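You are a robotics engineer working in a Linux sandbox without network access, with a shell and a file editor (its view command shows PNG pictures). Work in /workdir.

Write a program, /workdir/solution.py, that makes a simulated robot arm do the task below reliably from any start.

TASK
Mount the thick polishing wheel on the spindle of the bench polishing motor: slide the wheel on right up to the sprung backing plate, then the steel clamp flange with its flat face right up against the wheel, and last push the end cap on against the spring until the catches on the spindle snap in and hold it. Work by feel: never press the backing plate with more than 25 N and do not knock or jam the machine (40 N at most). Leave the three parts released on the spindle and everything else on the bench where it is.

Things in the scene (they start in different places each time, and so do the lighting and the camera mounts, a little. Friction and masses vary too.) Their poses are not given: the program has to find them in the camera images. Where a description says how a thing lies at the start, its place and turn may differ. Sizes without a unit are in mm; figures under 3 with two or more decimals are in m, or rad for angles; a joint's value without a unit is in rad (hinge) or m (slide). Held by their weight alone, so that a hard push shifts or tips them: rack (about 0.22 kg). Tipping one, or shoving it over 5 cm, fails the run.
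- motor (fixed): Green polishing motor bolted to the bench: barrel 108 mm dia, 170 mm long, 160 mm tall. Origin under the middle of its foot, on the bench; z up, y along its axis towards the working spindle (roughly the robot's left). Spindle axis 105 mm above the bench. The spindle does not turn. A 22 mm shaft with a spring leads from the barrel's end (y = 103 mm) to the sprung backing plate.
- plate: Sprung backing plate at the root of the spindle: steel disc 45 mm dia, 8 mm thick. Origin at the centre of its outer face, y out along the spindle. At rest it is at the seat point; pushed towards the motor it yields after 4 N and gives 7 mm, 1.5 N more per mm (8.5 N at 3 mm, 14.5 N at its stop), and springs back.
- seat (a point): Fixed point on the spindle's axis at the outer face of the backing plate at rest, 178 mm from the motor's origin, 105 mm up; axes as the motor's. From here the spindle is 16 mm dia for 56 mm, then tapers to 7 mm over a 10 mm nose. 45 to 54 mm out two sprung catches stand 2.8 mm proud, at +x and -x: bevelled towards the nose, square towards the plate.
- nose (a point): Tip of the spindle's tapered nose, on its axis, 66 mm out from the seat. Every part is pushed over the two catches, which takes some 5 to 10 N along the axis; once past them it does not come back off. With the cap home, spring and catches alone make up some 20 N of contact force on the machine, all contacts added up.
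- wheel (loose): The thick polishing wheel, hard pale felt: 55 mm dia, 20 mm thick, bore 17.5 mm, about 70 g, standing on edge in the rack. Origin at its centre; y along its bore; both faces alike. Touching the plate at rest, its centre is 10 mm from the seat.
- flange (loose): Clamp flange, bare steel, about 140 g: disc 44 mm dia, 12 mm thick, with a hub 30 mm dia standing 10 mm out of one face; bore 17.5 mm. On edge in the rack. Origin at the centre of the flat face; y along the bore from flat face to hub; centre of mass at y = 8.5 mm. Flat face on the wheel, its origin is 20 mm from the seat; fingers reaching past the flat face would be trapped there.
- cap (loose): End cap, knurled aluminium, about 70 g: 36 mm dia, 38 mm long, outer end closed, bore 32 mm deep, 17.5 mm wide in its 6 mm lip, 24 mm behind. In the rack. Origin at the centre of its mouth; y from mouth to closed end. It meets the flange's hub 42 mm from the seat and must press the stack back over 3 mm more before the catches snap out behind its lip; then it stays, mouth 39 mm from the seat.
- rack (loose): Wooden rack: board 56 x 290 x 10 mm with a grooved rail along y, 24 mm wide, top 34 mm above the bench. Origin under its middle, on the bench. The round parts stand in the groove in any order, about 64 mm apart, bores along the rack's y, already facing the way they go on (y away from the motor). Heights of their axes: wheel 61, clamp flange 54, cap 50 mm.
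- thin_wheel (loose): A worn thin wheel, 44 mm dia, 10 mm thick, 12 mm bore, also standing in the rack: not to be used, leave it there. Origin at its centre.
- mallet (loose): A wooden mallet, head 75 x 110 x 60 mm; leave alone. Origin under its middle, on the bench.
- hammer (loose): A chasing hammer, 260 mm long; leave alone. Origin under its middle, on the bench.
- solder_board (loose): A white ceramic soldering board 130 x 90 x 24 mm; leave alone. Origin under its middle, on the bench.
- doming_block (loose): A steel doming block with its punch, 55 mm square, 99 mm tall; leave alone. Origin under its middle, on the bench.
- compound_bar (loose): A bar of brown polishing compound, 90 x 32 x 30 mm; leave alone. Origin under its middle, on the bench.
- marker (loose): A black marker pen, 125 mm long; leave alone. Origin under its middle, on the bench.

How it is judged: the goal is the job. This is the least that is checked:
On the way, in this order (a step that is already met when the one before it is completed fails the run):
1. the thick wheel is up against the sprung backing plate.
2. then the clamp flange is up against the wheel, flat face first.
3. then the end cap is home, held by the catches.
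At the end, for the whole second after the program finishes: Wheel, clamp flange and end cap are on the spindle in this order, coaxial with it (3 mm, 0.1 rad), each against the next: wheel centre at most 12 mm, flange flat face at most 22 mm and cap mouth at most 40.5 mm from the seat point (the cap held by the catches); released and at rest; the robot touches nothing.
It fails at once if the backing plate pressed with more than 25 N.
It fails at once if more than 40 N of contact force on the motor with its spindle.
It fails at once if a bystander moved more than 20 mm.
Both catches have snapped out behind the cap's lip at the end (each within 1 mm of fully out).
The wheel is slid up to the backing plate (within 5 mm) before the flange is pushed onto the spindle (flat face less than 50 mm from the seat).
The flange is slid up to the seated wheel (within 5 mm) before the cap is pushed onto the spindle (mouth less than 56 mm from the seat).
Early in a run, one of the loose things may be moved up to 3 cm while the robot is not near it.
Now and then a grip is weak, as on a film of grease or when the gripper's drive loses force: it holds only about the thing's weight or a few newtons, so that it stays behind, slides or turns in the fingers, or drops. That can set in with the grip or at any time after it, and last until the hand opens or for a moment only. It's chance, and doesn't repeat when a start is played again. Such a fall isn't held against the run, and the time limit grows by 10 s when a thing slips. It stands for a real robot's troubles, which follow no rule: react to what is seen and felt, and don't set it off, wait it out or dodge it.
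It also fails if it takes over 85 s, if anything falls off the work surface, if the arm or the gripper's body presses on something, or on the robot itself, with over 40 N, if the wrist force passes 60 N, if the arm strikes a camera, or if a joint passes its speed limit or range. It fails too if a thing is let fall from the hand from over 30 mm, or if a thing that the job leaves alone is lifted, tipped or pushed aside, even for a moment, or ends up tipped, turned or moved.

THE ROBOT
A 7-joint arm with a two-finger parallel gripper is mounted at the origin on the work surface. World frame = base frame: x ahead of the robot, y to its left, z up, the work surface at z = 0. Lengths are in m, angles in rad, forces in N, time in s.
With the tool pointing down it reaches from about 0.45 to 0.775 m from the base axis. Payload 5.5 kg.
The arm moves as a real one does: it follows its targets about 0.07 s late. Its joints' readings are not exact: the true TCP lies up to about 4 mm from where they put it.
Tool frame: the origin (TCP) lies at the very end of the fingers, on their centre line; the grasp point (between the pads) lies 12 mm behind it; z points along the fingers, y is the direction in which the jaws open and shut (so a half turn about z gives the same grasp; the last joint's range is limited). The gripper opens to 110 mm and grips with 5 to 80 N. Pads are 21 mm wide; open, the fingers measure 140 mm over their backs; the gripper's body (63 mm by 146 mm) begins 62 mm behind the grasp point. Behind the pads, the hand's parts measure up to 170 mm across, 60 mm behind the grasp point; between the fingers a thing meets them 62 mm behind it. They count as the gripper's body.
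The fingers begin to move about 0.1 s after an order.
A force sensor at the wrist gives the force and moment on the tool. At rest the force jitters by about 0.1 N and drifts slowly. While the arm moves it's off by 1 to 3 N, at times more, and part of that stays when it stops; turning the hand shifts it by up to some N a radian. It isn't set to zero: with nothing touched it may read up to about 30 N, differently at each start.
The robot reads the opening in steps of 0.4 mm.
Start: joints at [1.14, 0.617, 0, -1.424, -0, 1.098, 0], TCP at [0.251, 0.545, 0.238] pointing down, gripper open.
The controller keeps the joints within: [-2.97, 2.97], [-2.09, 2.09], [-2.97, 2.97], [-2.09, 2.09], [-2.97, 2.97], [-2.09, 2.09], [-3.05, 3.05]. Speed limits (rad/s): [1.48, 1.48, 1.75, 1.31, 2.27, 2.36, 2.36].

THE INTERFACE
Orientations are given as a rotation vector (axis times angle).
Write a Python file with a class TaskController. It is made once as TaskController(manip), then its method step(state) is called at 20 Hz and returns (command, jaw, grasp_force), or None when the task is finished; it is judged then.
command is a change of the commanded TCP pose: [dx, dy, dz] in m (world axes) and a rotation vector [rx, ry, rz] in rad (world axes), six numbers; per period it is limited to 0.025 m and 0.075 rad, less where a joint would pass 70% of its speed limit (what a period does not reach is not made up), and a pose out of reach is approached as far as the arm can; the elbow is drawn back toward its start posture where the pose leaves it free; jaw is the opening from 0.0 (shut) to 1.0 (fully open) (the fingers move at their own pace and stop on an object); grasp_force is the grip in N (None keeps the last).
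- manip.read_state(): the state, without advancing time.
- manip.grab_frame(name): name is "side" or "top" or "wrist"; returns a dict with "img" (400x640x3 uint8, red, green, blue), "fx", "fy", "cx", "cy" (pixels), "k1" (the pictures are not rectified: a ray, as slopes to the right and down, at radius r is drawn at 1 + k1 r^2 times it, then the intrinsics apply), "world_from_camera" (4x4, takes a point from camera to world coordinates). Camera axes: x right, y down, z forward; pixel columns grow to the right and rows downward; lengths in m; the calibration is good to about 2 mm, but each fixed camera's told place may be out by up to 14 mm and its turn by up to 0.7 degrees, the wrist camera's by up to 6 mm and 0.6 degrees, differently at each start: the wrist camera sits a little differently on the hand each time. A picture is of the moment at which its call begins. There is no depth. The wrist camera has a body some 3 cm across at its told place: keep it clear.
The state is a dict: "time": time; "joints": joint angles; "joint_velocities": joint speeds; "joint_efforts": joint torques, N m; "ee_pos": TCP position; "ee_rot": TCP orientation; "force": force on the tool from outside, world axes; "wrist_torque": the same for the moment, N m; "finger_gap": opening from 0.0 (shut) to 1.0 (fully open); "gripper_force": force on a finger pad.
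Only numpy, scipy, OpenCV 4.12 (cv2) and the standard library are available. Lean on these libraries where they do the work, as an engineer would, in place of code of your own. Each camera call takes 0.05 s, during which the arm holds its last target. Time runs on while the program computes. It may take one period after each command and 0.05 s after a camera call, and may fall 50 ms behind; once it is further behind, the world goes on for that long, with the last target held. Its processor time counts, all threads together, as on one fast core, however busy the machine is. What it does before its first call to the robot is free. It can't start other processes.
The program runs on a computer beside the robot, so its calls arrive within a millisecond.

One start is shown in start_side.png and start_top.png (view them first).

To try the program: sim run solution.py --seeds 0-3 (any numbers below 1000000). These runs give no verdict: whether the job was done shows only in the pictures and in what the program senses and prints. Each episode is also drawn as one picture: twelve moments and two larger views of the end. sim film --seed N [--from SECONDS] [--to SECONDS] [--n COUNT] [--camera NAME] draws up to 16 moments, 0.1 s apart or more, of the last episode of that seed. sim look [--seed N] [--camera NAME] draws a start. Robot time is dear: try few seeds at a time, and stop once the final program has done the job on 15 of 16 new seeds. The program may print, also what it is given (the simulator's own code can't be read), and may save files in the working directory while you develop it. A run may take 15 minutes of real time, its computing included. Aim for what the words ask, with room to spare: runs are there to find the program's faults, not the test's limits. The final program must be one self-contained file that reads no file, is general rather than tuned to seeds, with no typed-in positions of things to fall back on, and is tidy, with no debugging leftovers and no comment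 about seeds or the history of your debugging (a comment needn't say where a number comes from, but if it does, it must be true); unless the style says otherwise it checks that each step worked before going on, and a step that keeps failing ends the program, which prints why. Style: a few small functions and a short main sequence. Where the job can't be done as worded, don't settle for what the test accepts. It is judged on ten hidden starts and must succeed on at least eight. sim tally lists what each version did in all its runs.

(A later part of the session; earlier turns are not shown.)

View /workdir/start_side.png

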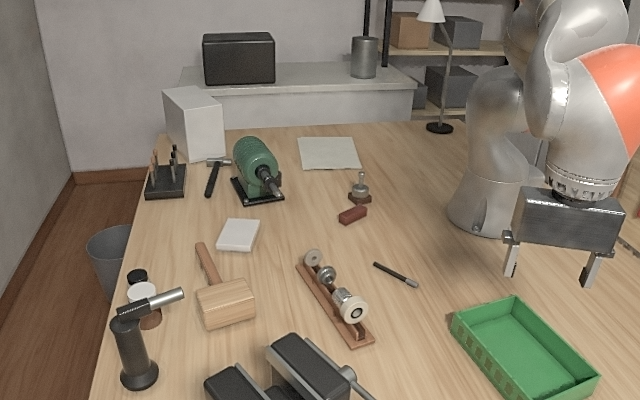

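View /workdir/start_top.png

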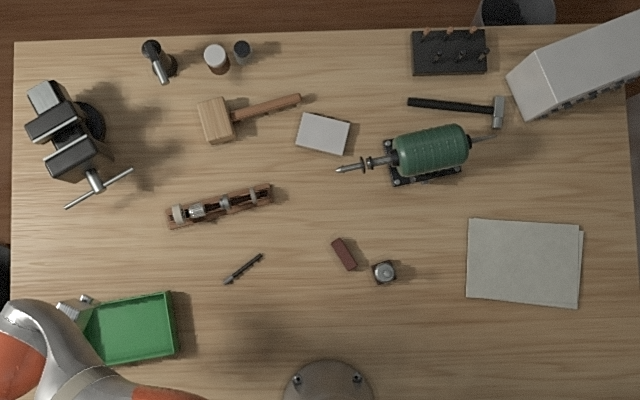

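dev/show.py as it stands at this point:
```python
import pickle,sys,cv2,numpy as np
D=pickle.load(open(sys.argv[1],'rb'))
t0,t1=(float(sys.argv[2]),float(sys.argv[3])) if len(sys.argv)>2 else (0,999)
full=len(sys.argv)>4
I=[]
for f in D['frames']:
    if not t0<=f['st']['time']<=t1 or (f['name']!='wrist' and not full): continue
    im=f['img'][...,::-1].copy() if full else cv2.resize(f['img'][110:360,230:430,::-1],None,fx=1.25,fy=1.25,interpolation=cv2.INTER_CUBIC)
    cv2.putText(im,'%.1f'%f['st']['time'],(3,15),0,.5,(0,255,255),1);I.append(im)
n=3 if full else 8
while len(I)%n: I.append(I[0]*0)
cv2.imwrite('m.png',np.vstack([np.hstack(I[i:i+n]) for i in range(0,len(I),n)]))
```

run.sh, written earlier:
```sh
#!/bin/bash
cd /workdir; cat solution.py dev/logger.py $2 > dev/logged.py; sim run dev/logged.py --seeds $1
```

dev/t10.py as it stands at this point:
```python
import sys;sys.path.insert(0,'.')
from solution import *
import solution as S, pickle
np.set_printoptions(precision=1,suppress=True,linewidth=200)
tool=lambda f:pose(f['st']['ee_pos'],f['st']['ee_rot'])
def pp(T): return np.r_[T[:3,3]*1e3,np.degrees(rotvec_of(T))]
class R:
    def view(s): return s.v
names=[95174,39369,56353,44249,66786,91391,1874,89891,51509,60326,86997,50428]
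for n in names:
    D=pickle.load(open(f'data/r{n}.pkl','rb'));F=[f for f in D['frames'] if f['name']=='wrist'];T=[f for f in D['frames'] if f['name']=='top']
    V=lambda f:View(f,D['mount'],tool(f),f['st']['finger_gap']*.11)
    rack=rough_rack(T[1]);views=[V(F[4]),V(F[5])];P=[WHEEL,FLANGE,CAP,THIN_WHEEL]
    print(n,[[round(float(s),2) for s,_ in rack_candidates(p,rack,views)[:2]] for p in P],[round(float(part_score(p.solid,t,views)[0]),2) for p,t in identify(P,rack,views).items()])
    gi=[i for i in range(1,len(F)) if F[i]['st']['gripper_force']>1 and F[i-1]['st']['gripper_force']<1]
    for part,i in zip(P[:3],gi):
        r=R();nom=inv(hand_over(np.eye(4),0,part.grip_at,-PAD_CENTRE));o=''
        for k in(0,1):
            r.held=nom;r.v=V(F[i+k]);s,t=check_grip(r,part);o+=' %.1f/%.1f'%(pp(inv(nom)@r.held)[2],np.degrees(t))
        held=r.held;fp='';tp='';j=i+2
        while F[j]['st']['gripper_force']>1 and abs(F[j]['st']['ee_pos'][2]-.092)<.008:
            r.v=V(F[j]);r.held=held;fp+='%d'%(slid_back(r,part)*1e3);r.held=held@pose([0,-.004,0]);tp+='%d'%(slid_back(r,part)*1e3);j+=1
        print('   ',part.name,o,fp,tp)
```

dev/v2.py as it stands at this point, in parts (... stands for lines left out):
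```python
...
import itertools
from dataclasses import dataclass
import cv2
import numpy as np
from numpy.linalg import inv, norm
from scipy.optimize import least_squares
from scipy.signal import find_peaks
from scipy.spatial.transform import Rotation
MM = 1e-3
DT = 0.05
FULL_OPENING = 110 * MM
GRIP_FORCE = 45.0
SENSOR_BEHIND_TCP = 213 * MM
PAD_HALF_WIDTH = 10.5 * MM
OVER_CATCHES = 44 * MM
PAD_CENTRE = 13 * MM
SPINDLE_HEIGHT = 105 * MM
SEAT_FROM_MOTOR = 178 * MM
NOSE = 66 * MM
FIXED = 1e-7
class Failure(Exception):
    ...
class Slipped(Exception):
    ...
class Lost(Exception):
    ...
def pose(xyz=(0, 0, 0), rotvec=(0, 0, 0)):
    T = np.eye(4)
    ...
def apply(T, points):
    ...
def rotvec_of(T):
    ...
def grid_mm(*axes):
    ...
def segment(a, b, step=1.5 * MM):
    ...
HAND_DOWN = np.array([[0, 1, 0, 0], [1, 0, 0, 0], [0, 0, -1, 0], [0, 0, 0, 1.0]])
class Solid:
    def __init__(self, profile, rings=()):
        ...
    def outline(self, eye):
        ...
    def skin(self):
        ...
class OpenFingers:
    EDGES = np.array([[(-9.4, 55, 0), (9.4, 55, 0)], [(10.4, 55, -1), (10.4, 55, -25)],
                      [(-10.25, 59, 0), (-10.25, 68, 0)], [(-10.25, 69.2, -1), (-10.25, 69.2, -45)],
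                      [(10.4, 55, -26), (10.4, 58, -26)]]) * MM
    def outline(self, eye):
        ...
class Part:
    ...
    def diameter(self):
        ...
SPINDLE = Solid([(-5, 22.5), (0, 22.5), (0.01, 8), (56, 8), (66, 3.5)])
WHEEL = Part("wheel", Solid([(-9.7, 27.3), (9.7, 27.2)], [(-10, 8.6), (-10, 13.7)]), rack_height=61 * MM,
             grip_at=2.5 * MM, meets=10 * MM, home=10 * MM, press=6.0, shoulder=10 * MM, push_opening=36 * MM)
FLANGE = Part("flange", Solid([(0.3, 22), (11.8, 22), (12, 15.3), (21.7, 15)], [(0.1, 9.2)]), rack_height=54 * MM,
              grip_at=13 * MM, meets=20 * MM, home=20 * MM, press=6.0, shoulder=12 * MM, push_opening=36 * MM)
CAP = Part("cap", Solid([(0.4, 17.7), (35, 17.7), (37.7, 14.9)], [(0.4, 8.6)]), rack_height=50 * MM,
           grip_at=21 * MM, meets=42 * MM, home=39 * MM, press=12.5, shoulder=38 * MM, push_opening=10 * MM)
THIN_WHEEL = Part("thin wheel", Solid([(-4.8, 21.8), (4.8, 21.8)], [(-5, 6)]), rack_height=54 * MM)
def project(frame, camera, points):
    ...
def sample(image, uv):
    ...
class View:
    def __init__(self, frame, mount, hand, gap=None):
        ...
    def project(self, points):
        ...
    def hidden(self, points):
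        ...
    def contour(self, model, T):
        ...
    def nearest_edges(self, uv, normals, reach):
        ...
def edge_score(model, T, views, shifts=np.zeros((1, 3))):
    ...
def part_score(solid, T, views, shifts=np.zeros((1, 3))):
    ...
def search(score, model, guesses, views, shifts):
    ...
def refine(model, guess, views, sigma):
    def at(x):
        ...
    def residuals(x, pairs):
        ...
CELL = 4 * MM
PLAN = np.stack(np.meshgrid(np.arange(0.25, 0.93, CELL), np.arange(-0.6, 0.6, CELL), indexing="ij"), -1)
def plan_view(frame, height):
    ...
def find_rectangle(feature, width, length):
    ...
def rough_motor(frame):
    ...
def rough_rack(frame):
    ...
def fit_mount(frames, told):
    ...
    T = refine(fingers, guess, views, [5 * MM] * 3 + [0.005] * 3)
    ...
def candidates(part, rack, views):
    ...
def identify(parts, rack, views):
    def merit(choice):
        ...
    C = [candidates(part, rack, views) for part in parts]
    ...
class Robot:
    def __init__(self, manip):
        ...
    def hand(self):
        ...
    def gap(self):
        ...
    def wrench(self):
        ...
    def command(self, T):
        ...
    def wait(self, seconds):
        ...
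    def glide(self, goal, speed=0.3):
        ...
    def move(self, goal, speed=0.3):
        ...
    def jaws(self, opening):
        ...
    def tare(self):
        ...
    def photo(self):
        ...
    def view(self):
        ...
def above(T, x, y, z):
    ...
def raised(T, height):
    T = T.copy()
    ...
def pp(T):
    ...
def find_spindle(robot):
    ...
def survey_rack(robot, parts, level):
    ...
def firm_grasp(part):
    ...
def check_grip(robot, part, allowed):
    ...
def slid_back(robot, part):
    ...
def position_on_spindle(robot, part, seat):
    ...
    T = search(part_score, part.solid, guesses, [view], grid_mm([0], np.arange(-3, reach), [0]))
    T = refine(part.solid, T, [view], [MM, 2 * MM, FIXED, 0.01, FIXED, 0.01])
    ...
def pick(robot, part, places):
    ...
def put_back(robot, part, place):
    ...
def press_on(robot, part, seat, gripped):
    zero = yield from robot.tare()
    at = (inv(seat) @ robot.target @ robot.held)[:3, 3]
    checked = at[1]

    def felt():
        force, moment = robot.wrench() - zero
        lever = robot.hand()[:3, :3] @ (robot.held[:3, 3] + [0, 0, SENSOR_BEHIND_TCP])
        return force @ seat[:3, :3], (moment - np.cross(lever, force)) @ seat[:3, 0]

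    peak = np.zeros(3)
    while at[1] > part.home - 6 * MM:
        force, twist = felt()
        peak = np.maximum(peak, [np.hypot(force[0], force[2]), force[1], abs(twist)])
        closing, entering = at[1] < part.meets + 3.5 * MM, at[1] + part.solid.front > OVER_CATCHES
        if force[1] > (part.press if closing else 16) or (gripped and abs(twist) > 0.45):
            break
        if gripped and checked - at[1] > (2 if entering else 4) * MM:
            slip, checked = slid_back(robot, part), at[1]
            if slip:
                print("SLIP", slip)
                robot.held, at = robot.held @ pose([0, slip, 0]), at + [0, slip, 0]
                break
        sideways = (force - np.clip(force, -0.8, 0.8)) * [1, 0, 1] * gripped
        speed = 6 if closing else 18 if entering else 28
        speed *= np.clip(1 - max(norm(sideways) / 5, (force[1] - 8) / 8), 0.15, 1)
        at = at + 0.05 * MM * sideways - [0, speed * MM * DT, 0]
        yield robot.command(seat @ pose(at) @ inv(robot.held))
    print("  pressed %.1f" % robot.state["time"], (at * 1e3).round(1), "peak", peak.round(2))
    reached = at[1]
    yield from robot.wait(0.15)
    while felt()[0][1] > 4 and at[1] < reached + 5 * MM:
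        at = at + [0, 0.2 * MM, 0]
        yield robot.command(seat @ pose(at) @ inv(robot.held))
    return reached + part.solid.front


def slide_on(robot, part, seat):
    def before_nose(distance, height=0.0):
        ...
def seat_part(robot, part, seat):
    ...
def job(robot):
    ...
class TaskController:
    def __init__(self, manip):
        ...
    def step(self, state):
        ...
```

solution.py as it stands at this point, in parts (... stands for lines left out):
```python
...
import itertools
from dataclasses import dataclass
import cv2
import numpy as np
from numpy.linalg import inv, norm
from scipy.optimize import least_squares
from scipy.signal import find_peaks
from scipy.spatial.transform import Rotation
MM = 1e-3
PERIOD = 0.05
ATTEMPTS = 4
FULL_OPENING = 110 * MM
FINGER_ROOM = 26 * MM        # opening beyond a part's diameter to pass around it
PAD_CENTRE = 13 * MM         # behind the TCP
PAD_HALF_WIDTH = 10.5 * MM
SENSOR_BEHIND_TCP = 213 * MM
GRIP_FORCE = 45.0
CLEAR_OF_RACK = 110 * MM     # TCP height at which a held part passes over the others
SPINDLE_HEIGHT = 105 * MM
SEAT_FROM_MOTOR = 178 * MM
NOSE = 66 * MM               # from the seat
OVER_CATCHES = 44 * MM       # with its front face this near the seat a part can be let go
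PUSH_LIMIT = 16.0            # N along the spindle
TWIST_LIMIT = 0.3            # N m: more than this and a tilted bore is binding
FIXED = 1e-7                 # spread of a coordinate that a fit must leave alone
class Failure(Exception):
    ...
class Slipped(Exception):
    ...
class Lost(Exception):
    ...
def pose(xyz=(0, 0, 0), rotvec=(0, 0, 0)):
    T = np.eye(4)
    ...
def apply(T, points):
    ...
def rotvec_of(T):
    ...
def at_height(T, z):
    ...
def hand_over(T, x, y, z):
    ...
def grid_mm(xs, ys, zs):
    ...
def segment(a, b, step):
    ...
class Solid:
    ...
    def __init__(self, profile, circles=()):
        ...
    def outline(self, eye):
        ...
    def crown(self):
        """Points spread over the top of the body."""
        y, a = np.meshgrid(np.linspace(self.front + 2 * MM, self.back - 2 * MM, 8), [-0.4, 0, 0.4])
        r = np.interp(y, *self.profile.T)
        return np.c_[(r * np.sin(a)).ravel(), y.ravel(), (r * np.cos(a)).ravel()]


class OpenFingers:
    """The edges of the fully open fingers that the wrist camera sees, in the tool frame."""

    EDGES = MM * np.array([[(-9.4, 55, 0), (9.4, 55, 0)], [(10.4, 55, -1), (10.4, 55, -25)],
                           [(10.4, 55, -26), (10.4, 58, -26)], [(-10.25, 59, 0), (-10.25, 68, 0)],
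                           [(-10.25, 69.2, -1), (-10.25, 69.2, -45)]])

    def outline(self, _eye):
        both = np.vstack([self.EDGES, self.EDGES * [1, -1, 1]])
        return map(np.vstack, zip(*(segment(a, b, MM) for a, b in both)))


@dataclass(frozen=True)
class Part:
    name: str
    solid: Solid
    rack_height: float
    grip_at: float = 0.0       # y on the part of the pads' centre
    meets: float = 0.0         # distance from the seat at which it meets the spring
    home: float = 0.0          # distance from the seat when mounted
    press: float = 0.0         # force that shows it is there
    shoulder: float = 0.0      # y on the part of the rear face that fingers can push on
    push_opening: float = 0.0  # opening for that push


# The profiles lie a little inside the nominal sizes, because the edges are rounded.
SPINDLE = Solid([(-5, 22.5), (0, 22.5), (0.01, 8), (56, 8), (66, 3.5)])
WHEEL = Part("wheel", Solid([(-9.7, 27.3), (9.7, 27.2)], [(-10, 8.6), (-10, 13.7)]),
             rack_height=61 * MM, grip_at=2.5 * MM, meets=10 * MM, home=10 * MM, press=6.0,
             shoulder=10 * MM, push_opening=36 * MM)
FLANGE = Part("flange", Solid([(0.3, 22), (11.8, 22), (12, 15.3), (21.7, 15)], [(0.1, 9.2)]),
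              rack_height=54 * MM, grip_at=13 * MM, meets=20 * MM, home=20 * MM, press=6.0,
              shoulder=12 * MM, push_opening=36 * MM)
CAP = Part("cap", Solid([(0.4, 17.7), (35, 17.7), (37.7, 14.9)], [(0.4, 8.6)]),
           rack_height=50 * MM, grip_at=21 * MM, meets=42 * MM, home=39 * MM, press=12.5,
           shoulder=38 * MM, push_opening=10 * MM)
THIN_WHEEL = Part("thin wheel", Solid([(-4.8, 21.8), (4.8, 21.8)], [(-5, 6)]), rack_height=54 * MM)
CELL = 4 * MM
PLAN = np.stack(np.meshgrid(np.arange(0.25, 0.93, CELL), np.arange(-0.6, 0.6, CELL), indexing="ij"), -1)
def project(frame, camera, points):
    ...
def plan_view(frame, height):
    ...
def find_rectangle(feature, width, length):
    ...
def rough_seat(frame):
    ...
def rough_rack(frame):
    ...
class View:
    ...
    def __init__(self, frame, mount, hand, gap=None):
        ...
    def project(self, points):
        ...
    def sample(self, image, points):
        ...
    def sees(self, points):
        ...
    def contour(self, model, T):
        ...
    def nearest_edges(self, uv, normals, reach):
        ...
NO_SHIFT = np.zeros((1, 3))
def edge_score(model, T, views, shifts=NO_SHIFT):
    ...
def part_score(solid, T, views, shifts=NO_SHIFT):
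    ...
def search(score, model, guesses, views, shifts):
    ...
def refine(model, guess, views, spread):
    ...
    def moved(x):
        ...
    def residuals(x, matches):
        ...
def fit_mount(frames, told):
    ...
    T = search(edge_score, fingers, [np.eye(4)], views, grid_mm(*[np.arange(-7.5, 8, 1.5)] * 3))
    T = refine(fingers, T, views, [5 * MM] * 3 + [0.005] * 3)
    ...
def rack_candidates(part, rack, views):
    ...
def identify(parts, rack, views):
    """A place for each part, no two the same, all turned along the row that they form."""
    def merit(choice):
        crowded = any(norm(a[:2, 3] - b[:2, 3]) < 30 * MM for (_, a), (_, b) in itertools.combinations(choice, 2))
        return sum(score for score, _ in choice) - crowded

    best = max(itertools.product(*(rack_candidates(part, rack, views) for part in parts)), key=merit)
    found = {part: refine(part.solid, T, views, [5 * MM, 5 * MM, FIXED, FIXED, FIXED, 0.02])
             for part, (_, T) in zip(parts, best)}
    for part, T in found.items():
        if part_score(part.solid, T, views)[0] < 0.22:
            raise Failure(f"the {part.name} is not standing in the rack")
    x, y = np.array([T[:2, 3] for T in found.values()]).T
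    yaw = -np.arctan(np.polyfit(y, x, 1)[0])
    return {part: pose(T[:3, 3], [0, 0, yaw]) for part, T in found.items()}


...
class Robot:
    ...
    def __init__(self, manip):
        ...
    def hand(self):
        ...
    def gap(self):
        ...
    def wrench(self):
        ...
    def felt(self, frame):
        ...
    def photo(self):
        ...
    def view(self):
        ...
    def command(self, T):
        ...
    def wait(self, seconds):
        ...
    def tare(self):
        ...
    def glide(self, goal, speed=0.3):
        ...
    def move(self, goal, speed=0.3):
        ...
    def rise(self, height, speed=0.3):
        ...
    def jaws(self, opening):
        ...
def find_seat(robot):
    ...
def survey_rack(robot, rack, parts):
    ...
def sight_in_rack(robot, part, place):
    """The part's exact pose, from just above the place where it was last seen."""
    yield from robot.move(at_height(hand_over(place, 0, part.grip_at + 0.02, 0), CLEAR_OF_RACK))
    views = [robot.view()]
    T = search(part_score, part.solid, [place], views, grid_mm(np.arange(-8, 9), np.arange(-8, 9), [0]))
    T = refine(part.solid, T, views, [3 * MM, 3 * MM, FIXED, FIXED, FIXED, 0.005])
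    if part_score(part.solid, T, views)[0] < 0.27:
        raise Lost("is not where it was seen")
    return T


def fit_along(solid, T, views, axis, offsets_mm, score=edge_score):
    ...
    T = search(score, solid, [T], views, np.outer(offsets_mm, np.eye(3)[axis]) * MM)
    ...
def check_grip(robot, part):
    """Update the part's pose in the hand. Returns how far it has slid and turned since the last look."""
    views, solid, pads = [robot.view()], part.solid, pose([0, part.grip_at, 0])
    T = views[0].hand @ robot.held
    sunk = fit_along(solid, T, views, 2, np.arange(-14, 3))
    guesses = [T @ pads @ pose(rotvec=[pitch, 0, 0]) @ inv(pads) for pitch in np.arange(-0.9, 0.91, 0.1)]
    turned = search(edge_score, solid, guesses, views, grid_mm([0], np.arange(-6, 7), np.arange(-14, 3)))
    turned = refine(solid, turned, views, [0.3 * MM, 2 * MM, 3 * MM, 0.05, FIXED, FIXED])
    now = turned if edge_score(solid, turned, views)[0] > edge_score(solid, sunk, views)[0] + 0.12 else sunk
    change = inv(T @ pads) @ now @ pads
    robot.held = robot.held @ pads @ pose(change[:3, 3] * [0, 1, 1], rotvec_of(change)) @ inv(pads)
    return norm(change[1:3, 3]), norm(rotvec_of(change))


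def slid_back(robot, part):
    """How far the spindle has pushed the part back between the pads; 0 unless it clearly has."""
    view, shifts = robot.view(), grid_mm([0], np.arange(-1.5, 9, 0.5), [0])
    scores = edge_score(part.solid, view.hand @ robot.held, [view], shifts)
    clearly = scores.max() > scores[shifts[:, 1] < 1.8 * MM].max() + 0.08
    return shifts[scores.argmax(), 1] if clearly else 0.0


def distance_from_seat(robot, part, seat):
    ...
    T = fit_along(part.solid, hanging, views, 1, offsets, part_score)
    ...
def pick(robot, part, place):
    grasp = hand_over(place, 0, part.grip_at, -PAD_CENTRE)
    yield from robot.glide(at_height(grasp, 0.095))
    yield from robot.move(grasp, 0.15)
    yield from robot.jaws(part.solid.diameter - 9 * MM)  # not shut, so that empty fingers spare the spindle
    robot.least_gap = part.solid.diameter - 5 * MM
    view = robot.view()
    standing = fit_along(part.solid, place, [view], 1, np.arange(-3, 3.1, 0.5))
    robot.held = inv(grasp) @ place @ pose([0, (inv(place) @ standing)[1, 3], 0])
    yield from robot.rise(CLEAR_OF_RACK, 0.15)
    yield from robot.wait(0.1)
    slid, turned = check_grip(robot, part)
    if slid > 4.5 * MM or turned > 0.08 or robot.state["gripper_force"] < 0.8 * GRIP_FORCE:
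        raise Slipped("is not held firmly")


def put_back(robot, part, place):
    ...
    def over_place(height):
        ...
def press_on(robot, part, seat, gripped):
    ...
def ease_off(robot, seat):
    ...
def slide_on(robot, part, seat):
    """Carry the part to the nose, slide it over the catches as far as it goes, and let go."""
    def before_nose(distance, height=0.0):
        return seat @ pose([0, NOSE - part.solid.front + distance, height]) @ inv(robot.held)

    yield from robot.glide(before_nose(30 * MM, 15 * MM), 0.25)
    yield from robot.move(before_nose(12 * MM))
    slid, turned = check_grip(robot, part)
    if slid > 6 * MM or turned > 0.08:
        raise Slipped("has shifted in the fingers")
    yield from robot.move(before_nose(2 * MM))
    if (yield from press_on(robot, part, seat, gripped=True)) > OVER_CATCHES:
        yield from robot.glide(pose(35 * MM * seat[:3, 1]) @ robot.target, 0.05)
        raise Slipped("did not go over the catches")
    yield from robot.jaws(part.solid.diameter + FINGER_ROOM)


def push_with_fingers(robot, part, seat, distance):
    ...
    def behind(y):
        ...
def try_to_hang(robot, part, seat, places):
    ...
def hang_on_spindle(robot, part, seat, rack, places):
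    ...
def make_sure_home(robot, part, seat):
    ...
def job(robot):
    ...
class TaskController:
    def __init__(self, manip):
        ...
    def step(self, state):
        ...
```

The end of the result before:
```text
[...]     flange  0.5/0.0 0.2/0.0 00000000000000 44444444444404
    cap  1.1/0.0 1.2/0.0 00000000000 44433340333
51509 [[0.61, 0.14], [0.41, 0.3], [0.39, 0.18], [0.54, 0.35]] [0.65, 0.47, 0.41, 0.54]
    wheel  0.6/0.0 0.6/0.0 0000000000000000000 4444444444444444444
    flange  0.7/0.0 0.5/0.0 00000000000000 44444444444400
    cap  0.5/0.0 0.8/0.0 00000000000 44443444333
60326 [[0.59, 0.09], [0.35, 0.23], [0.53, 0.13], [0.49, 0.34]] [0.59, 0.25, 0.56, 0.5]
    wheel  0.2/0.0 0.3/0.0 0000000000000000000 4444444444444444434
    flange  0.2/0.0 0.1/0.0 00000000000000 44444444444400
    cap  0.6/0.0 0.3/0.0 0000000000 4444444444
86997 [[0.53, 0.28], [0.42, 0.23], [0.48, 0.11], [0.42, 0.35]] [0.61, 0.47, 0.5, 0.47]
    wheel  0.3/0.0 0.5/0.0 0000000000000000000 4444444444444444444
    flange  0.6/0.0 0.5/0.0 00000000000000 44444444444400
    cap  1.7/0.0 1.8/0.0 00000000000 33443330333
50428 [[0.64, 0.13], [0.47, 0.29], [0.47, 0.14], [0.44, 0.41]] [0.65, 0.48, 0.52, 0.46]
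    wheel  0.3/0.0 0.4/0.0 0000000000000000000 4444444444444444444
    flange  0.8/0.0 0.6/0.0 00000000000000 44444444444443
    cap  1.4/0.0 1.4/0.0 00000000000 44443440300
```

```bash
cd /workdir; python3 - <<'E'
s=open('solution.py').read()
s=s.replace('''class OpenFingers:''','''@dataclass
class TopEdges:
    """The upper arcs of a solid's outline, which nothing on the spindle hides."""

    solid: Solid

    def outline(self, eye):
        points, tangents = self.solid.outline(eye)
        upper = points[:, 2] > 0.25 * self.solid.diameter
        return points[upper], tangents[upper]


class OpenFingers:''')
s=s.replace("scores = edge_score(part.solid, view.hand @ robot.held, [view], shifts)","scores = edge_score(TopEdges(part.solid), view.hand @ robot.held, [view], shifts)")
s=s.replace("views)[0] < 0.22:","views)[0] < 0.15:")
open('solution.py','w').write(s)
s=open('dev/t10.py').read()
s=s.replace("    print(n,[[","    0 and print(n,[[")
s=s.replace("fp+='%d'%(slid_back(r,part)*1e3)","fp+=' %d'%mg(r,part)").replace("tp+='%d'%(slid_back(r,part)*1e3)","tp+=' %d'%mg(r,part)").replace("part.name,o,fp,tp","part.name,fp,'|',tp")
s=s.replace("class R:","""def mg(r,part):
    sh=grid_mm([0],np.arange(-1.5,9,.5),[0]);sc=edge_score(TopEdges(part.solid),r.v.hand@r.held,[r.v],sh);return 100*(sc[7:].max()-sc[:7].max())
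class R:""")
open('dev/t10.py','w').write(s)
E
python3 dev/t10.py | sort
```

```text
    cap  -22 -23 -23 -23 -23 -20 -14 -9 -8 -11 -12 |  6 6 6 6 6 3 4 2 2 1 2
    cap  -23 -22 -22 -18 -18 -18 -19 -14 -11 -10 -11 |  22 23 25 23 24 24 18 17 17 12 15
    cap  -23 -23 -24 -24 -24 -20 -17 -15 -14 -13 |  11 10 11 11 11 5 6 6 6 4
    cap  -24 -24 -25 -31 -32 -29 -25 -10 -6 -7 -9 |  10 11 11 5 2 1 4 20 20 23 25
    cap  -25 -24 -23 -22 -21 -18 -14 -10 -16 -19 -19 |  19 19 19 20 18 14 15 14 18 17 17
    cap  -25 -24 -23 -23 -23 -21 -18 -15 -16 -17 -16 |  20 21 23 22 24 17 18 16 18 14 15
    cap  -25 -25 -26 -27 -26 -25 -23 -23 -22 -22 -22 |  43 45 45 44 45 40 35 36 35 28 29
    cap  -26 -24 -24 -23 -23 -24 -18 -15 -11 -17 -15 |  14 15 13 13 13 11 10 7 8 5 4
    cap  -26 -25 -27 -27 -28 -28 -22 -8 9 |  17 16 18 19 19 15 10 34 38
    cap  -27 -27 -26 -23 -23 -21 -20 -19 -21 -23 |  40 40 40 39 40 34 35 37 35 33
    cap  -31 -28 -27 -26 -24 -24 -22 -18 -19 -21 |  15 13 13 11 11 8 8 7 7 8
    cap  -36 -36 -36 -36 -36 -31 -25 -25 -27 -31 -30 |  32 33 34 34 32 26 24 27 30 32 32
    flange  -19 -18 -18 -19 -19 -19 -19 -19 -19 -20 -18 -24 -30 -8 |  32 33 33 33 31 30 31 29 28 28 25 12 26 13
    flange  -21 -22 -22 -23 -22 -22 -22 -23 -22 -22 -21 -23 -20 -11 |  29 30 29 29 28 27 26 27 27 27 25 15 0 14
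    flange  -22 -22 -22 -21 -22 -23 -24 -24 -24 -23 -23 -20 -23 -27 |  36 36 35 34 34 32 33 33 33 33 29 26 17 32
    flange  -25 -23 -24 -24 -25 -24 -24 -24 -25 -25 -24 -19 -24 -19 -13 |  36 35 36 36 34 32 32 32 32 32 31 28 24 17 19
    flange  -25 -25 -25 -25 -24 -23 -25 -26 -24 -23 -23 -26 -26 -15 |  36 34 34 34 33 31 33 31 30 29 27 23 7 20
    flange  -25 -25 -25 -26 -26 -26 -27 -26 -26 -26 -23 -23 -19 -9 |  34 35 34 34 34 33 33 33 33 32 31 24 11 17
    flange  -28 -28 -28 -27 -26 -26 -27 -27 -26 -27 -24 -24 -29 -32 |  36 37 36 36 34 34 33 34 31 33 30 27 18 28
    flange  -28 -28 -29 -29 -30 -30 -30 -30 -29 -28 -27 -25 -26 -29 |  37 37 36 37 35 35 35 34 33 33 31 28 23 31
    flange  -29 -30 -28 -29 -31 -31 -30 -29 -28 -27 -28 -27 -20 -8 |  34 33 32 32 32 32 32 31 30 29 28 20 6 13
    flange  -30 -30 -30 -30 -30 -30 -30 -31 -30 -30 -26 -30 -26 -8 |  35 35 34 34 33 33 32 33 31 29 27 22 8 13
    flange  -33 -31 -30 -32 -30 -33 -32 -33 -32 -30 -28 -36 -28 -11 |  36 36 37 36 35 35 33 33 33 32 30 29 12 16
    flange  -35 -35 -34 -34 -34 -34 -34 -34 -34 -33 -31 -33 -29 -12 |  41 40 40 39 37 38 38 38 37 36 33 27 18 19
    wheel  -19 -19 -19 -19 -21 -21 -21 -21 -21 -21 -21 -22 -22 -22 -21 -23 -23 -26 -26 |  18 18 17 18 19 20 20 20 20 20 20 21 21 20 21 21 19 23 26
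    wheel  -21 -20 -21 -20 -20 -20 -21 -21 -21 -21 -21 -22 -23 -24 -24 -23 -23 -21 -24 |  22 21 22 24 25 25 26 25 25 23 23 24 25 22 21 21 21 25 21
    wheel  -21 -21 -20 -20 -20 -19 -20 -20 -20 -20 -19 -19 -19 -21 -20 -21 -22 -25 -25 |  19 19 19 19 19 18 18 18 18 17 17 17 17 16 15 18 17 23 22
    wheel  -24 -24 -23 -23 -22 -22 -22 -21 -22 -22 -22 -23 -23 -23 -24 -23 -23 -20 -23 |  25 25 24 25 24 24 23 23 24 22 23 22 22 22 21 18 18 20 25
    wheel  -24 -24 -25 -25 -25 -23 -23 -23 -23 -24 -25 -23 -23 -24 -23 -22 -25 -25 -26 |  24 24 22 23 23 23 23 24 25 25 24 23 23 24 23 21 22 24 26
    wheel  -24 -25 -25 -24 -21 -19 -21 -22 -21 -22 -24 -24 -24 -24 -24 -27 -26 -27 -29 |  21 21 21 20 20 20 19 20 20 21 20 22 23 23 20 23 20 23 22
    wheel  -26 -26 -25 -26 -25 -25 -24 -23 -23 -25 -25 -27 -27 -26 -25 -26 -25 -26 -27 |  23 22 21 23 23 24 23 24 23 24 25 27 25 24 22 23 22 28 27
    wheel  -26 -26 -27 -27 -27 -27 -28 -28 -29 -28 -28 -31 -31 -30 -31 -32 -33 -33 -29 |  23 22 22 22 23 24 24 26 26 26 26 26 28 27 29 27 23 31 26
    wheel  -27 -26 -25 -25 -26 -25 -26 -26 -27 -28 -28 -27 -26 -26 -25 -26 -27 -30 -32 |  25 24 24 24 27 25 25 25 25 25 24 24 24 24 23 23 21 24 24
    wheel  -27 -28 -27 -27 -27 -24 -26 -23 -25 -26 -26 -26 -27 -28 -28 -25 -26 -26 -28 |  24 25 24 23 26 24 25 24 26 24 25 25 25 26 24 22 20 23 25
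    wheel  -27 -28 -29 -29 -26 -26 -26 -26 -25 -26 -27 -29 -28 -28 -28 -28 -28 -27 -28 |  23 24 23 23 23 24 24 24 25 25 24 23 22 24 23 22 23 22 31
    wheel  -28 -27 -27 -26 -26 -27 -26 -26 -26 -28 -26 -26 -27 -27 -27 -25 -27 -29 -31 |  24 23 23 23 24 25 24 24 24 24 25 25 25 26 25 24 23 25 31
```

```bash
cd /workdir; sed -i 's/1.8 \* MM\].max() + 0.08/1.8 * MM].max() + 0.03/' solution.py
cat > dev/trace.py <<'E'

def _pp(T): return np.r_[T[:3, 3] * 1e3, np.degrees(rotvec_of(T))].round(1)
_cg, _po0 = check_grip, press_on
def check_grip(robot, part):
    r = _cg(robot, part); print('   grip %.1f' % robot.state['time'], part.name, 'slid %.1f turned %.1f' % (r[0]*1e3, np.degrees(r[1]))); return r
def press_on(robot, part, seat, gripped):
    r = yield from _po0(robot, part, seat, gripped); print('   pressed %.1f' % robot.state['time'], part.name, round(r*1e3, 1), _pp(inv(seat) @ robot.target @ robot.held)[[0, 2]]); return r
E
cat dev/trace.py - > dev/inj_short.py <<'E'
_sb = slid_back
def slid_back(robot, part):
    y = (inv(_seat[0]) @ robot.target @ robot.held)[1, 3] + part.solid.front
    return 1e-5 if y < 43.9 * MM else _sb(robot, part)
_seat = []; _fs = find_seat
def find_seat(robot):
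    _seat.append((yield from _fs(robot))); return _seat[0]
E
cat dev/trace.py - > dev/inj_back.py <<'E'
_sb = slid_back; _done = {CAP}
def slid_back(robot, part):
    y = (inv(_seat[0]) @ robot.target @ robot.held)[1, 3] + part.solid.front
    if y < 49 * MM and part not in _done:
        _done.add(part); return 1e-5
    return _sb(robot, part)
_seat = []; _fs = find_seat
def find_seat(robot):
    _seat.append((yield from _fs(robot))); return _seat[0]
E
cat dev/trace.py - > dev/inj_stay.py <<'E'
_pk0 = pick; _done = set()
def pick(robot, part, place):
    first = part not in _done; _done.add(part); z0 = place[2, 3] - PAD_CENTRE
    for c in _pk0(robot, part, place):
        h = robot.target[2, 3] - z0
        if first and robot.least_gap and 0.004 < h < 0.04:
            c = (c[0], (part.solid.diameter + 1 * MM) / FULL_OPENING, c[2])
        yield c
E
F='s/(forces smoothed.*limit)//'; ./run.sh 25 dev/inj_short.py | sed "$F"; ./run.sh 26 dev/inj_back.py | sed "$F";  ./run.sh 27 dev/inj_stay.py | sed "$F"
```

```text
seed 25: ran (61.38 s, 1.48 s of it while the program computed)
  peaks : {'wrist_N': 12.66, 'joint_speed': 0.58}
  printed:
       grip 14.7 wheel slid 0.0 turned 0.0
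       grip 17.2 wheel slid 0.0 turned 0.0
       pressed 20.2 wheel 40.2 [0.  0.4]
    The wheel is 41.1 mm short: pushing it on.
       pressed 26.2 wheel -1.7 [-0.  0.]
    The wheel is home, 9.8 mm from the seat.
       grip 32.4 flange slid 0.3 turned 0.0
       grip 35.3 flange slid 0.1 turned 0.0
       pressed 38.2 flange 39.4 [-0.  -0.2]
    The flange is 18.4 mm short: pushing it on.
       pressed 43.5 flange 18.5 [0. 0.]
    The flange is home, 19.8 mm from the seat.
       grip 50.0 cap slid 0.5 turned 0.0
       grip 53.3 cap slid 0.1 turned 0.0
       pressed 58.7 cap 36.1 [0.  0.4]
    The cap is home, 38.9 mm from the seat.
    weak []
    saved data/r88662.pkl
seed 25 drawn, picture: /workdir/pics/film_31_25.png
1 run
seed 26: stopped at 83.03 s: the program stopped with an error, or used up its computing time (83.03 s, 1.43 s of it while the program computed)
  peaks : {'wrist_N': 12.98, 'joint_speed': 0.51}
  printed:
    Traceback (most recent call last):
      File "/workdir/dev/logged.py", line 750, in step
        _pk.dump(dict(frames=s.m.frames, log=s.log, mount=s.robot.mount), open(n, 'wb')); print('saved', n)
        ~~~~~~~~^^^^^^^^^^^^^^^^^^^^^^^^^^^^^^^^^^^^^^^^^^^^^^^^^^^^^^^^^^^^^^^^^^^^^^^^
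    OSError: [Errno 27] File too large
       grip 14.5 wheel slid 2.0 turned 0.0
       grip 17.8 wheel slid 0.1 turned 0.0
       pressed 20.3 wheel 47.5 [0.  0.3]
    The wheel did not go over the catches: putting it back for a fresh grip.
       grip 24.5 wheel slid 0.1 turned 0.0
       grip 30.4 wheel slid 0.3 turned 0.0
       grip 33.6 wheel slid 0.1 turned 0.0
       pressed 39.6 wheel -1.1 [0. 1.]
    The wheel is home, 9.9 mm from the seat.
       grip 45.7 flange slid 0.1 turned 0.0
       grip 48.7 flange slid 0.0 turned 0.0
       pressed 51.2 flange 46.5 [0. 0.]
    The flange did not go over the catches: putting it back for a fresh grip.
       grip 55.2 flange slid 0.0 turned 0.0
       grip 61.3 flange slid 0.2 turned 0.0
       grip 64.2 flange slid 0.1 turned 0.0
       pressed 68.9 flange 19.6 [0.  0.2]
    The flange is home, 20.6 mm from the seat.
       grip 74.5 cap slid 0.3 turned 0.0
       grip 76.7 cap slid 0.1 turned 0.0
       pressed 82.3 cap 35.7 [0.1 0.5]
    weak [(13.82, 3), (13.88, 2)]
seed 26 drawn, picture: /workdir/pics/film_32_26.png
1 run
seed 27: ran (40.32 s, 2.27 s of it while the program computed)
  peaks : {'wrist_N': 6.65, 'joint_speed': 0.62}
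  printed:
    The wheel has slid out of the fingers: looking for it in the rack.
       grip 20.9 wheel slid 0.1 turned 0.0
       grip 24.2 wheel slid 0.5 turned 0.0
       pressed 30.3 wheel -1.6 [-0.   0.5]
    The wheel is home, 10.8 mm from the seat.
    The flange has slid out of the fingers: looking for it in the rack.
    Stopped: the flange is not standing in the rack.
    weak [(13.52, 0), (13.57, 0), (13.62, 0), (13.67, 0), (13.72, 0), (13.77, 0)]
    saved data/r65195.pkl
seed 27 drawn, picture: /workdir/pics/film_33_27.png
1 run
```

```bash
cd /workdir; sim film --seed 27 --from 34.8 --to 39 --n 12 --camera wrist; python3 dev/show.py data/r65195.pkl 36 60 full; ls pics/part*
```

View /workdir/pics/part_1_27.png

```text
picture: /workdir/pics/part_1_27.png
pics/part_0_10.png
pics/part_1_27.png
```

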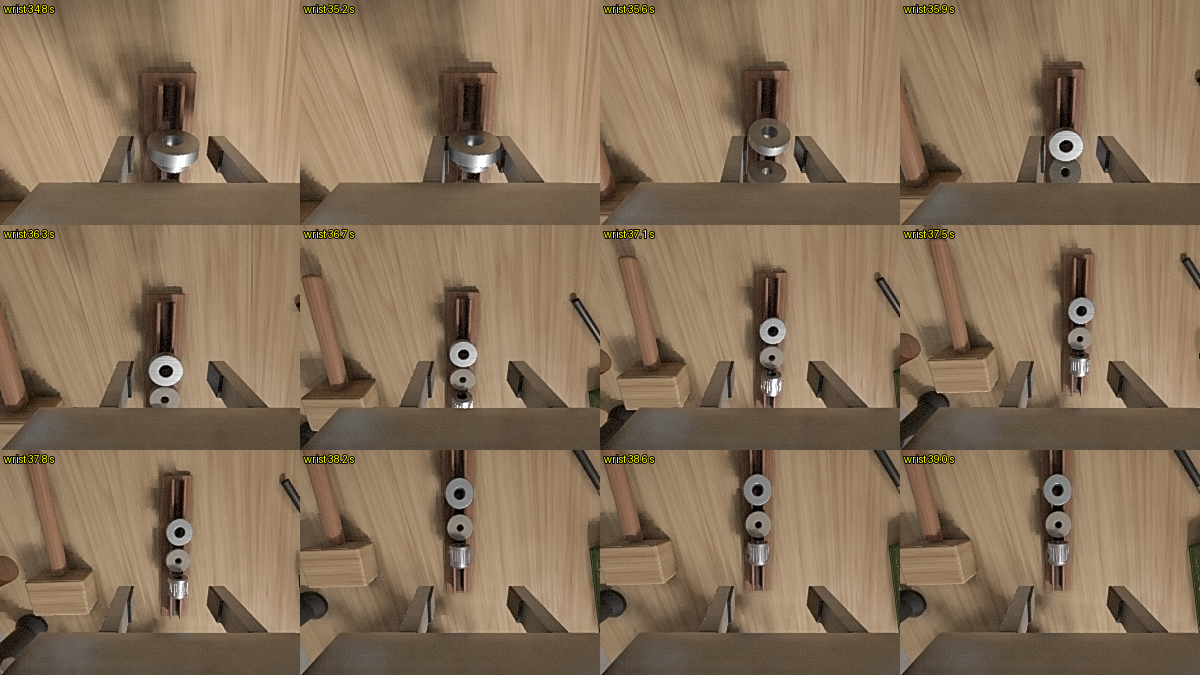

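```bash
cd /workdir; python3 - <<'E'
s=open('solution.py').read()
def rep(a,b):
    global s
    assert s.count(a)==1,a
    s=s.replace(a,b)
rep("""    T = search(part_score, part.solid, [place], views, grid_mm(np.arange(-8, 9), np.arange(-8, 9), [0]))
""","""    shifts = grid_mm(np.arange(-30, 31, 1.5), np.arange(-24, 25, 1.5), [0])
    T = search(part_score, part.solid, [place], views, shifts)
""")
rep("views)[0] < 0.27:","views)[0] < 0.27 or norm(T[:3, 3] - place[:3, 3]) > 6 * MM:")
rep("""    change = inv(T @ pads) @ now @ pads
""","""    if edge_score(solid, now, views)[0] < 0.25:
        raise Failure(f"the {part.name} cannot be made out in the fingers")
    change = inv(T @ pads) @ now @ pads
""")
rep("""    if (yield from press_on(robot, part, seat, gripped=True)) > OVER_CATCHES:
        yield from robot.glide(pose(35 * MM * seat[:3, 1]) @ robot.target, 0.05)
        raise Slipped("did not go over the catches")
""","""    try:
        if (yield from press_on(robot, part, seat, gripped=True)) > OVER_CATCHES:
            yield from robot.glide(pose(35 * MM * seat[:3, 1]) @ robot.target, 0.05)
            raise Slipped("did not go over the catches")
    except Lost as what:
        print(f"The {part.name} {what}: looking for it on the spindle.")
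""")
rep("""    view = robot.view()
    standing = fit_along(part.solid, place, [view], 1,""","""    standing = fit_along(part.solid, place, [robot.view()], 1,""")
open('solution.py','w').write(s)
s=open('dev/logger.py').read()
s=s.replace("frames=s.m.frames,","frames=s.m.frames[-60:],")
open('dev/logger.py','w').write(s)
E
rm data/r{22111,27835,31724,43457,53787,56772,61177,64380}.pkl
cat dev/trace.py - > dev/inj_a.py <<'E'
# flange stays behind; cap is pressed too lightly the first time
import dataclasses
_pk0 = pick; _done = {WHEEL, CAP}
def pick(robot, part, place):
    first = part not in _done; _done.add(part); z0 = place[2, 3] - PAD_CENTRE
    for c in _pk0(robot, part, place):
        h = robot.target[2, 3] - z0
        if first and robot.least_gap and h < 0.001:
            for _ in range(5): yield (np.zeros(6), (part.solid.diameter + 0.5 * MM) / FULL_OPENING, c[2])
        if first and robot.least_gap and h < 0.025:
            c = (c[0], (part.solid.diameter + 0.5 * MM) / FULL_OPENING, c[2])
        yield c
_po1 = press_on
def press_on(robot, part, seat, gripped):
    return (yield from _po1(robot, dataclasses.replace(part, press=6.5) if part is CAP and gripped else part, seat, gripped))
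E
cat dev/trace.py - > dev/inj_b.py <<'E'
# each part ends up turned in the fingers at the first pick
_pk0 = pick; _done = set()
def pick(robot, part, place):
    if part not in _done:
        _done.add(part); pads = pose([0, part.grip_at, 0])
        place = place @ pads @ pose(rotvec=[{WHEEL: -0.3, FLANGE: 0.2, CAP: -0.25}[part], 0, 0]) @ inv(pads)
    yield from _pk0(robot, part, place)
E
F='s/(forces smoothed.*limit)//'; ./run.sh 28 dev/inj_a.py | sed "$F"; ./run.sh 29 dev/inj_b.py | sed "$F"
```

```text
seed 28: ran (75.09 s, 2.09 s of it while the program computed)
  peaks : {'wrist_N': 14.71, 'joint_speed': 0.69}
  printed:
       grip 14.3 wheel slid 0.2 turned 0.0
       grip 17.5 wheel slid 0.1 turned 0.0
       pressed 23.6 wheel -1.2 [0.1 0.6]
    The wheel is home, 10.1 mm from the seat.
    The flange has slid out of the fingers: looking for it in the rack.
       grip 35.8 flange slid 0.8 turned 0.0
       grip 38.4 flange slid 0.0 turned 0.0
       pressed 43.1 flange 20.2 [ 0.2 -0.4]
    The flange is home, 20.5 mm from the seat.
       grip 49.4 cap slid 2.1 turned 0.0
       grip 52.4 cap slid 0.1 turned 0.0
       pressed 56.2 cap 40.9 [ 0.1 -0. ]
    The cap is 5.8 mm short: pushing it on.
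       pressed 61.8 cap 40.8 [ 0. -0.]
    The cap is 5.6 mm short: pushing it on.
       pressed 67.2 cap 40.3 [ 0. -0.]
    The cap is 5.5 mm short: pushing it on.
       pressed 72.5 cap 40.3 [ 0. -0.]
    Stopped: the cap does not go home.
    weak [(28.78, 0), (28.83, 0), (28.88, 0), (28.93, 0), (28.98, 0), (48.49, 34)]
    saved data/r97197.pkl
seed 28 drawn, picture: /workdir/pics/film_34_28.png
1 run
seed 29: ran (74.62 s, 1.72 s of it while the program computed)
  peaks : {'wrist_N': 12.7, 'joint_speed': 0.7}
  printed:
       grip 14.3 wheel slid 0.5 turned 17.1
    The wheel is not held firmly: putting it back for a fresh grip.
       grip 14.8 wheel slid 0.0 turned 0.0
       grip 20.7 wheel slid 0.1 turned 0.0
       grip 22.9 wheel slid 0.0 turned 0.0
       pressed 29.1 wheel -1.4 [-0.   0.6]
    The wheel is home, 9.9 mm from the seat.
       grip 35.3 flange slid 1.0 turned 13.4
    The flange is not held firmly: putting it back for a fresh grip.
       grip 35.9 flange slid 0.0 turned 0.0
       grip 42.6 flange slid 0.2 turned 0.0
       grip 45.6 flange slid 0.0 turned 0.0
       pressed 50.5 flange 19.3 [0.1 0.2]
    The flange is home, 20.4 mm from the seat.
       grip 56.5 cap slid 10.8 turned 21.8
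    The cap is not held firmly: putting it back for a fresh grip.
       grip 57.0 cap slid 0.2 turned 0.0
       grip 63.8 cap slid 0.0 turned 0.0
       grip 66.4 cap slid 0.2 turned 0.0
       pressed 71.9 cap 35.8 [-0.   0.2]
    The cap is home, 38.9 mm from the seat.
    weak []
    saved data/r719.pkl
seed 29 drawn, picture: /workdir/pics/film_35_29.png
1 run
```

```bash
cd /workdir; python3 - <<'E'
import pickle,cv2,numpy as np
from scipy.spatial.transform import Rotation as R
np.set_printoptions(precision=2,suppress=True)
D=pickle.load(open('data/r97197.pkl','rb'))
I=[cv2.resize(f['img'][:250,240:440,::-1],None,fx=2.4,fy=2.4,interpolation=cv2.INTER_CUBIC) for f in D['frames'] if f['st']['time']>56][:4]
cv2.imwrite('m.png',np.hstack(I))
L=[s for s,_ in D['log'] if 59.6<s['time']<62.8];Rm=R.from_rotvec(L[0]['ee_rot']).as_matrix()
for s in L[::2]: print(round(s['time'],2),(s['ee_pos']-L[0]['ee_pos'])@Rm*1e3,(s['force']-L[8]['force'])@Rm,(s['wrist_torque']-L[8]['wrist_torque'])@Rm)
E
sim film --seed 28 --from 56 --to 63 --n 12 --camera wrist
```

View /workdir/m.png

View /workdir/pics/part_2_28.png

```text
59.64 [0. 0. 0.] [-4.58  1.    1.55] [-0.05 -0.72 -0.  ]
59.74 [-0.46  0.04 -0.16] [-3.35  0.54  1.27] [-0.03 -0.56 -0.  ]
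59.84 [-0.95  0.05 -0.18] [-1.54  0.53  1.01] [-0.01 -0.28  0.  ]
59.94 [-1.43  0.03 -0.22] [-0.68  0.26  0.71] [-0.   -0.14  0.  ]
60.04 [-1.91  0.06 -0.26] [0. 0. 0.] [0. 0. 0.]
60.14 [-2.34  0.05 -0.27] [ 0.45  0.12 -0.2 ] [0.02 0.09 0.  ]
60.24 [-2.74  0.07 -0.3 ] [ 1.24 -0.13 -0.58] [ 0.03  0.18 -0.01]
60.34 [-3.1   0.06 -0.3 ] [ 1.81  0.05 -0.7 ] [0.04 0.28 0.  ]
60.44 [-3.39  0.06 -0.33] [ 2.22  0.06 -1.29] [0.05 0.34 0.  ]
60.54 [-3.66  0.07 -0.35] [ 2.77  0.09 -1.61] [ 0.06  0.46 -0.01]
60.64 [-3.94  0.1  -0.39] [ 2.87  0.24 -1.84] [0.04 0.47 0.01]
60.74 [-4.18  0.08 -0.36] [ 3.2  -0.07 -2.01] [0.06 0.56 0.01]
60.84 [-4.19  0.07 -0.38] [ 3.44  0.13 -2.04] [0.07 0.55 0.  ]
60.94 [-4.03  0.05 -0.38] [ 1.83 -0.14 -1.7 ] [0.08 0.29 0.01]
61.04 [-3.92  0.05 -0.31] [-0.8   0.07 -0.94] [ 0.07 -0.18  0.02]
61.14 [-3.72  0.06 -0.26] [-2.4   0.09 -0.34] [ 0.04 -0.47  0.01]
61.24 [-3.43  0.1  -0.27] [-3.15  0.59  0.25] [ 0.02 -0.59  0.01]
61.34 [-3.06  0.05 -0.19] [-3.19  0.23  0.22] [ 0.02 -0.65  0.  ]
61.44 [-2.7   0.05 -0.18] [-4.24  0.18  0.62] [ 0.01 -0.75  0.  ]
61.54 [-2.36  0.04 -0.2 ] [-4.51  0.31  1.05] [ 0.   -0.81  0.  ]
61.64 [-1.98  0.05 -0.15] [-5.22  0.26  1.15] [ 0.  -0.9  0. ]
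61.74 [-1.65  0.02 -0.14] [-5.59  0.54  1.55] [-0.01 -0.97 -0.  ]
61.84 [-1.19  0.03 -0.11] [-7.26  0.28  1.92] [-0.02 -1.19  0.01]
61.94 [1.42 0.01 0.01] [-10.03   1.02   5.18] [-0.06 -1.66  0.  ]
62.04 [ 3.33 -0.22 -1.49] [-9.64  0.56  8.26] [-0.04 -1.65  0.  ]
62.14 [  3.36  -0.28 -10.89] [-9.42  0.35  6.51] [-0.07 -1.68 -0.  ]
62.24 [  3.38  -0.11 -25.99] [-9.91 -0.08  4.48] [-0.06 -1.68 -0.  ]
62.34 [  3.43   0.07 -40.34] [-8.85  0.92  3.85] [-0.07 -1.68 -0.  ]
62.44 [  3.66   0.21 -47.72] [-10.59   1.16   2.92] [-0.08 -1.76  0.  ]
62.54 [  8.16   0.19 -48.34] [-12.18   1.7    4.37] [-0.07 -1.81  0.  ]
62.64 [ 19.85   0.07 -48.14] [-9.85  0.66  4.91] [-0.06 -1.7  -0.01]
62.74 [ 32.47  -0.04 -47.98] [-7.84  1.36  4.73] [-0.07 -1.58  0.  ]
picture: /workdir/pics/part_2_28.png
```

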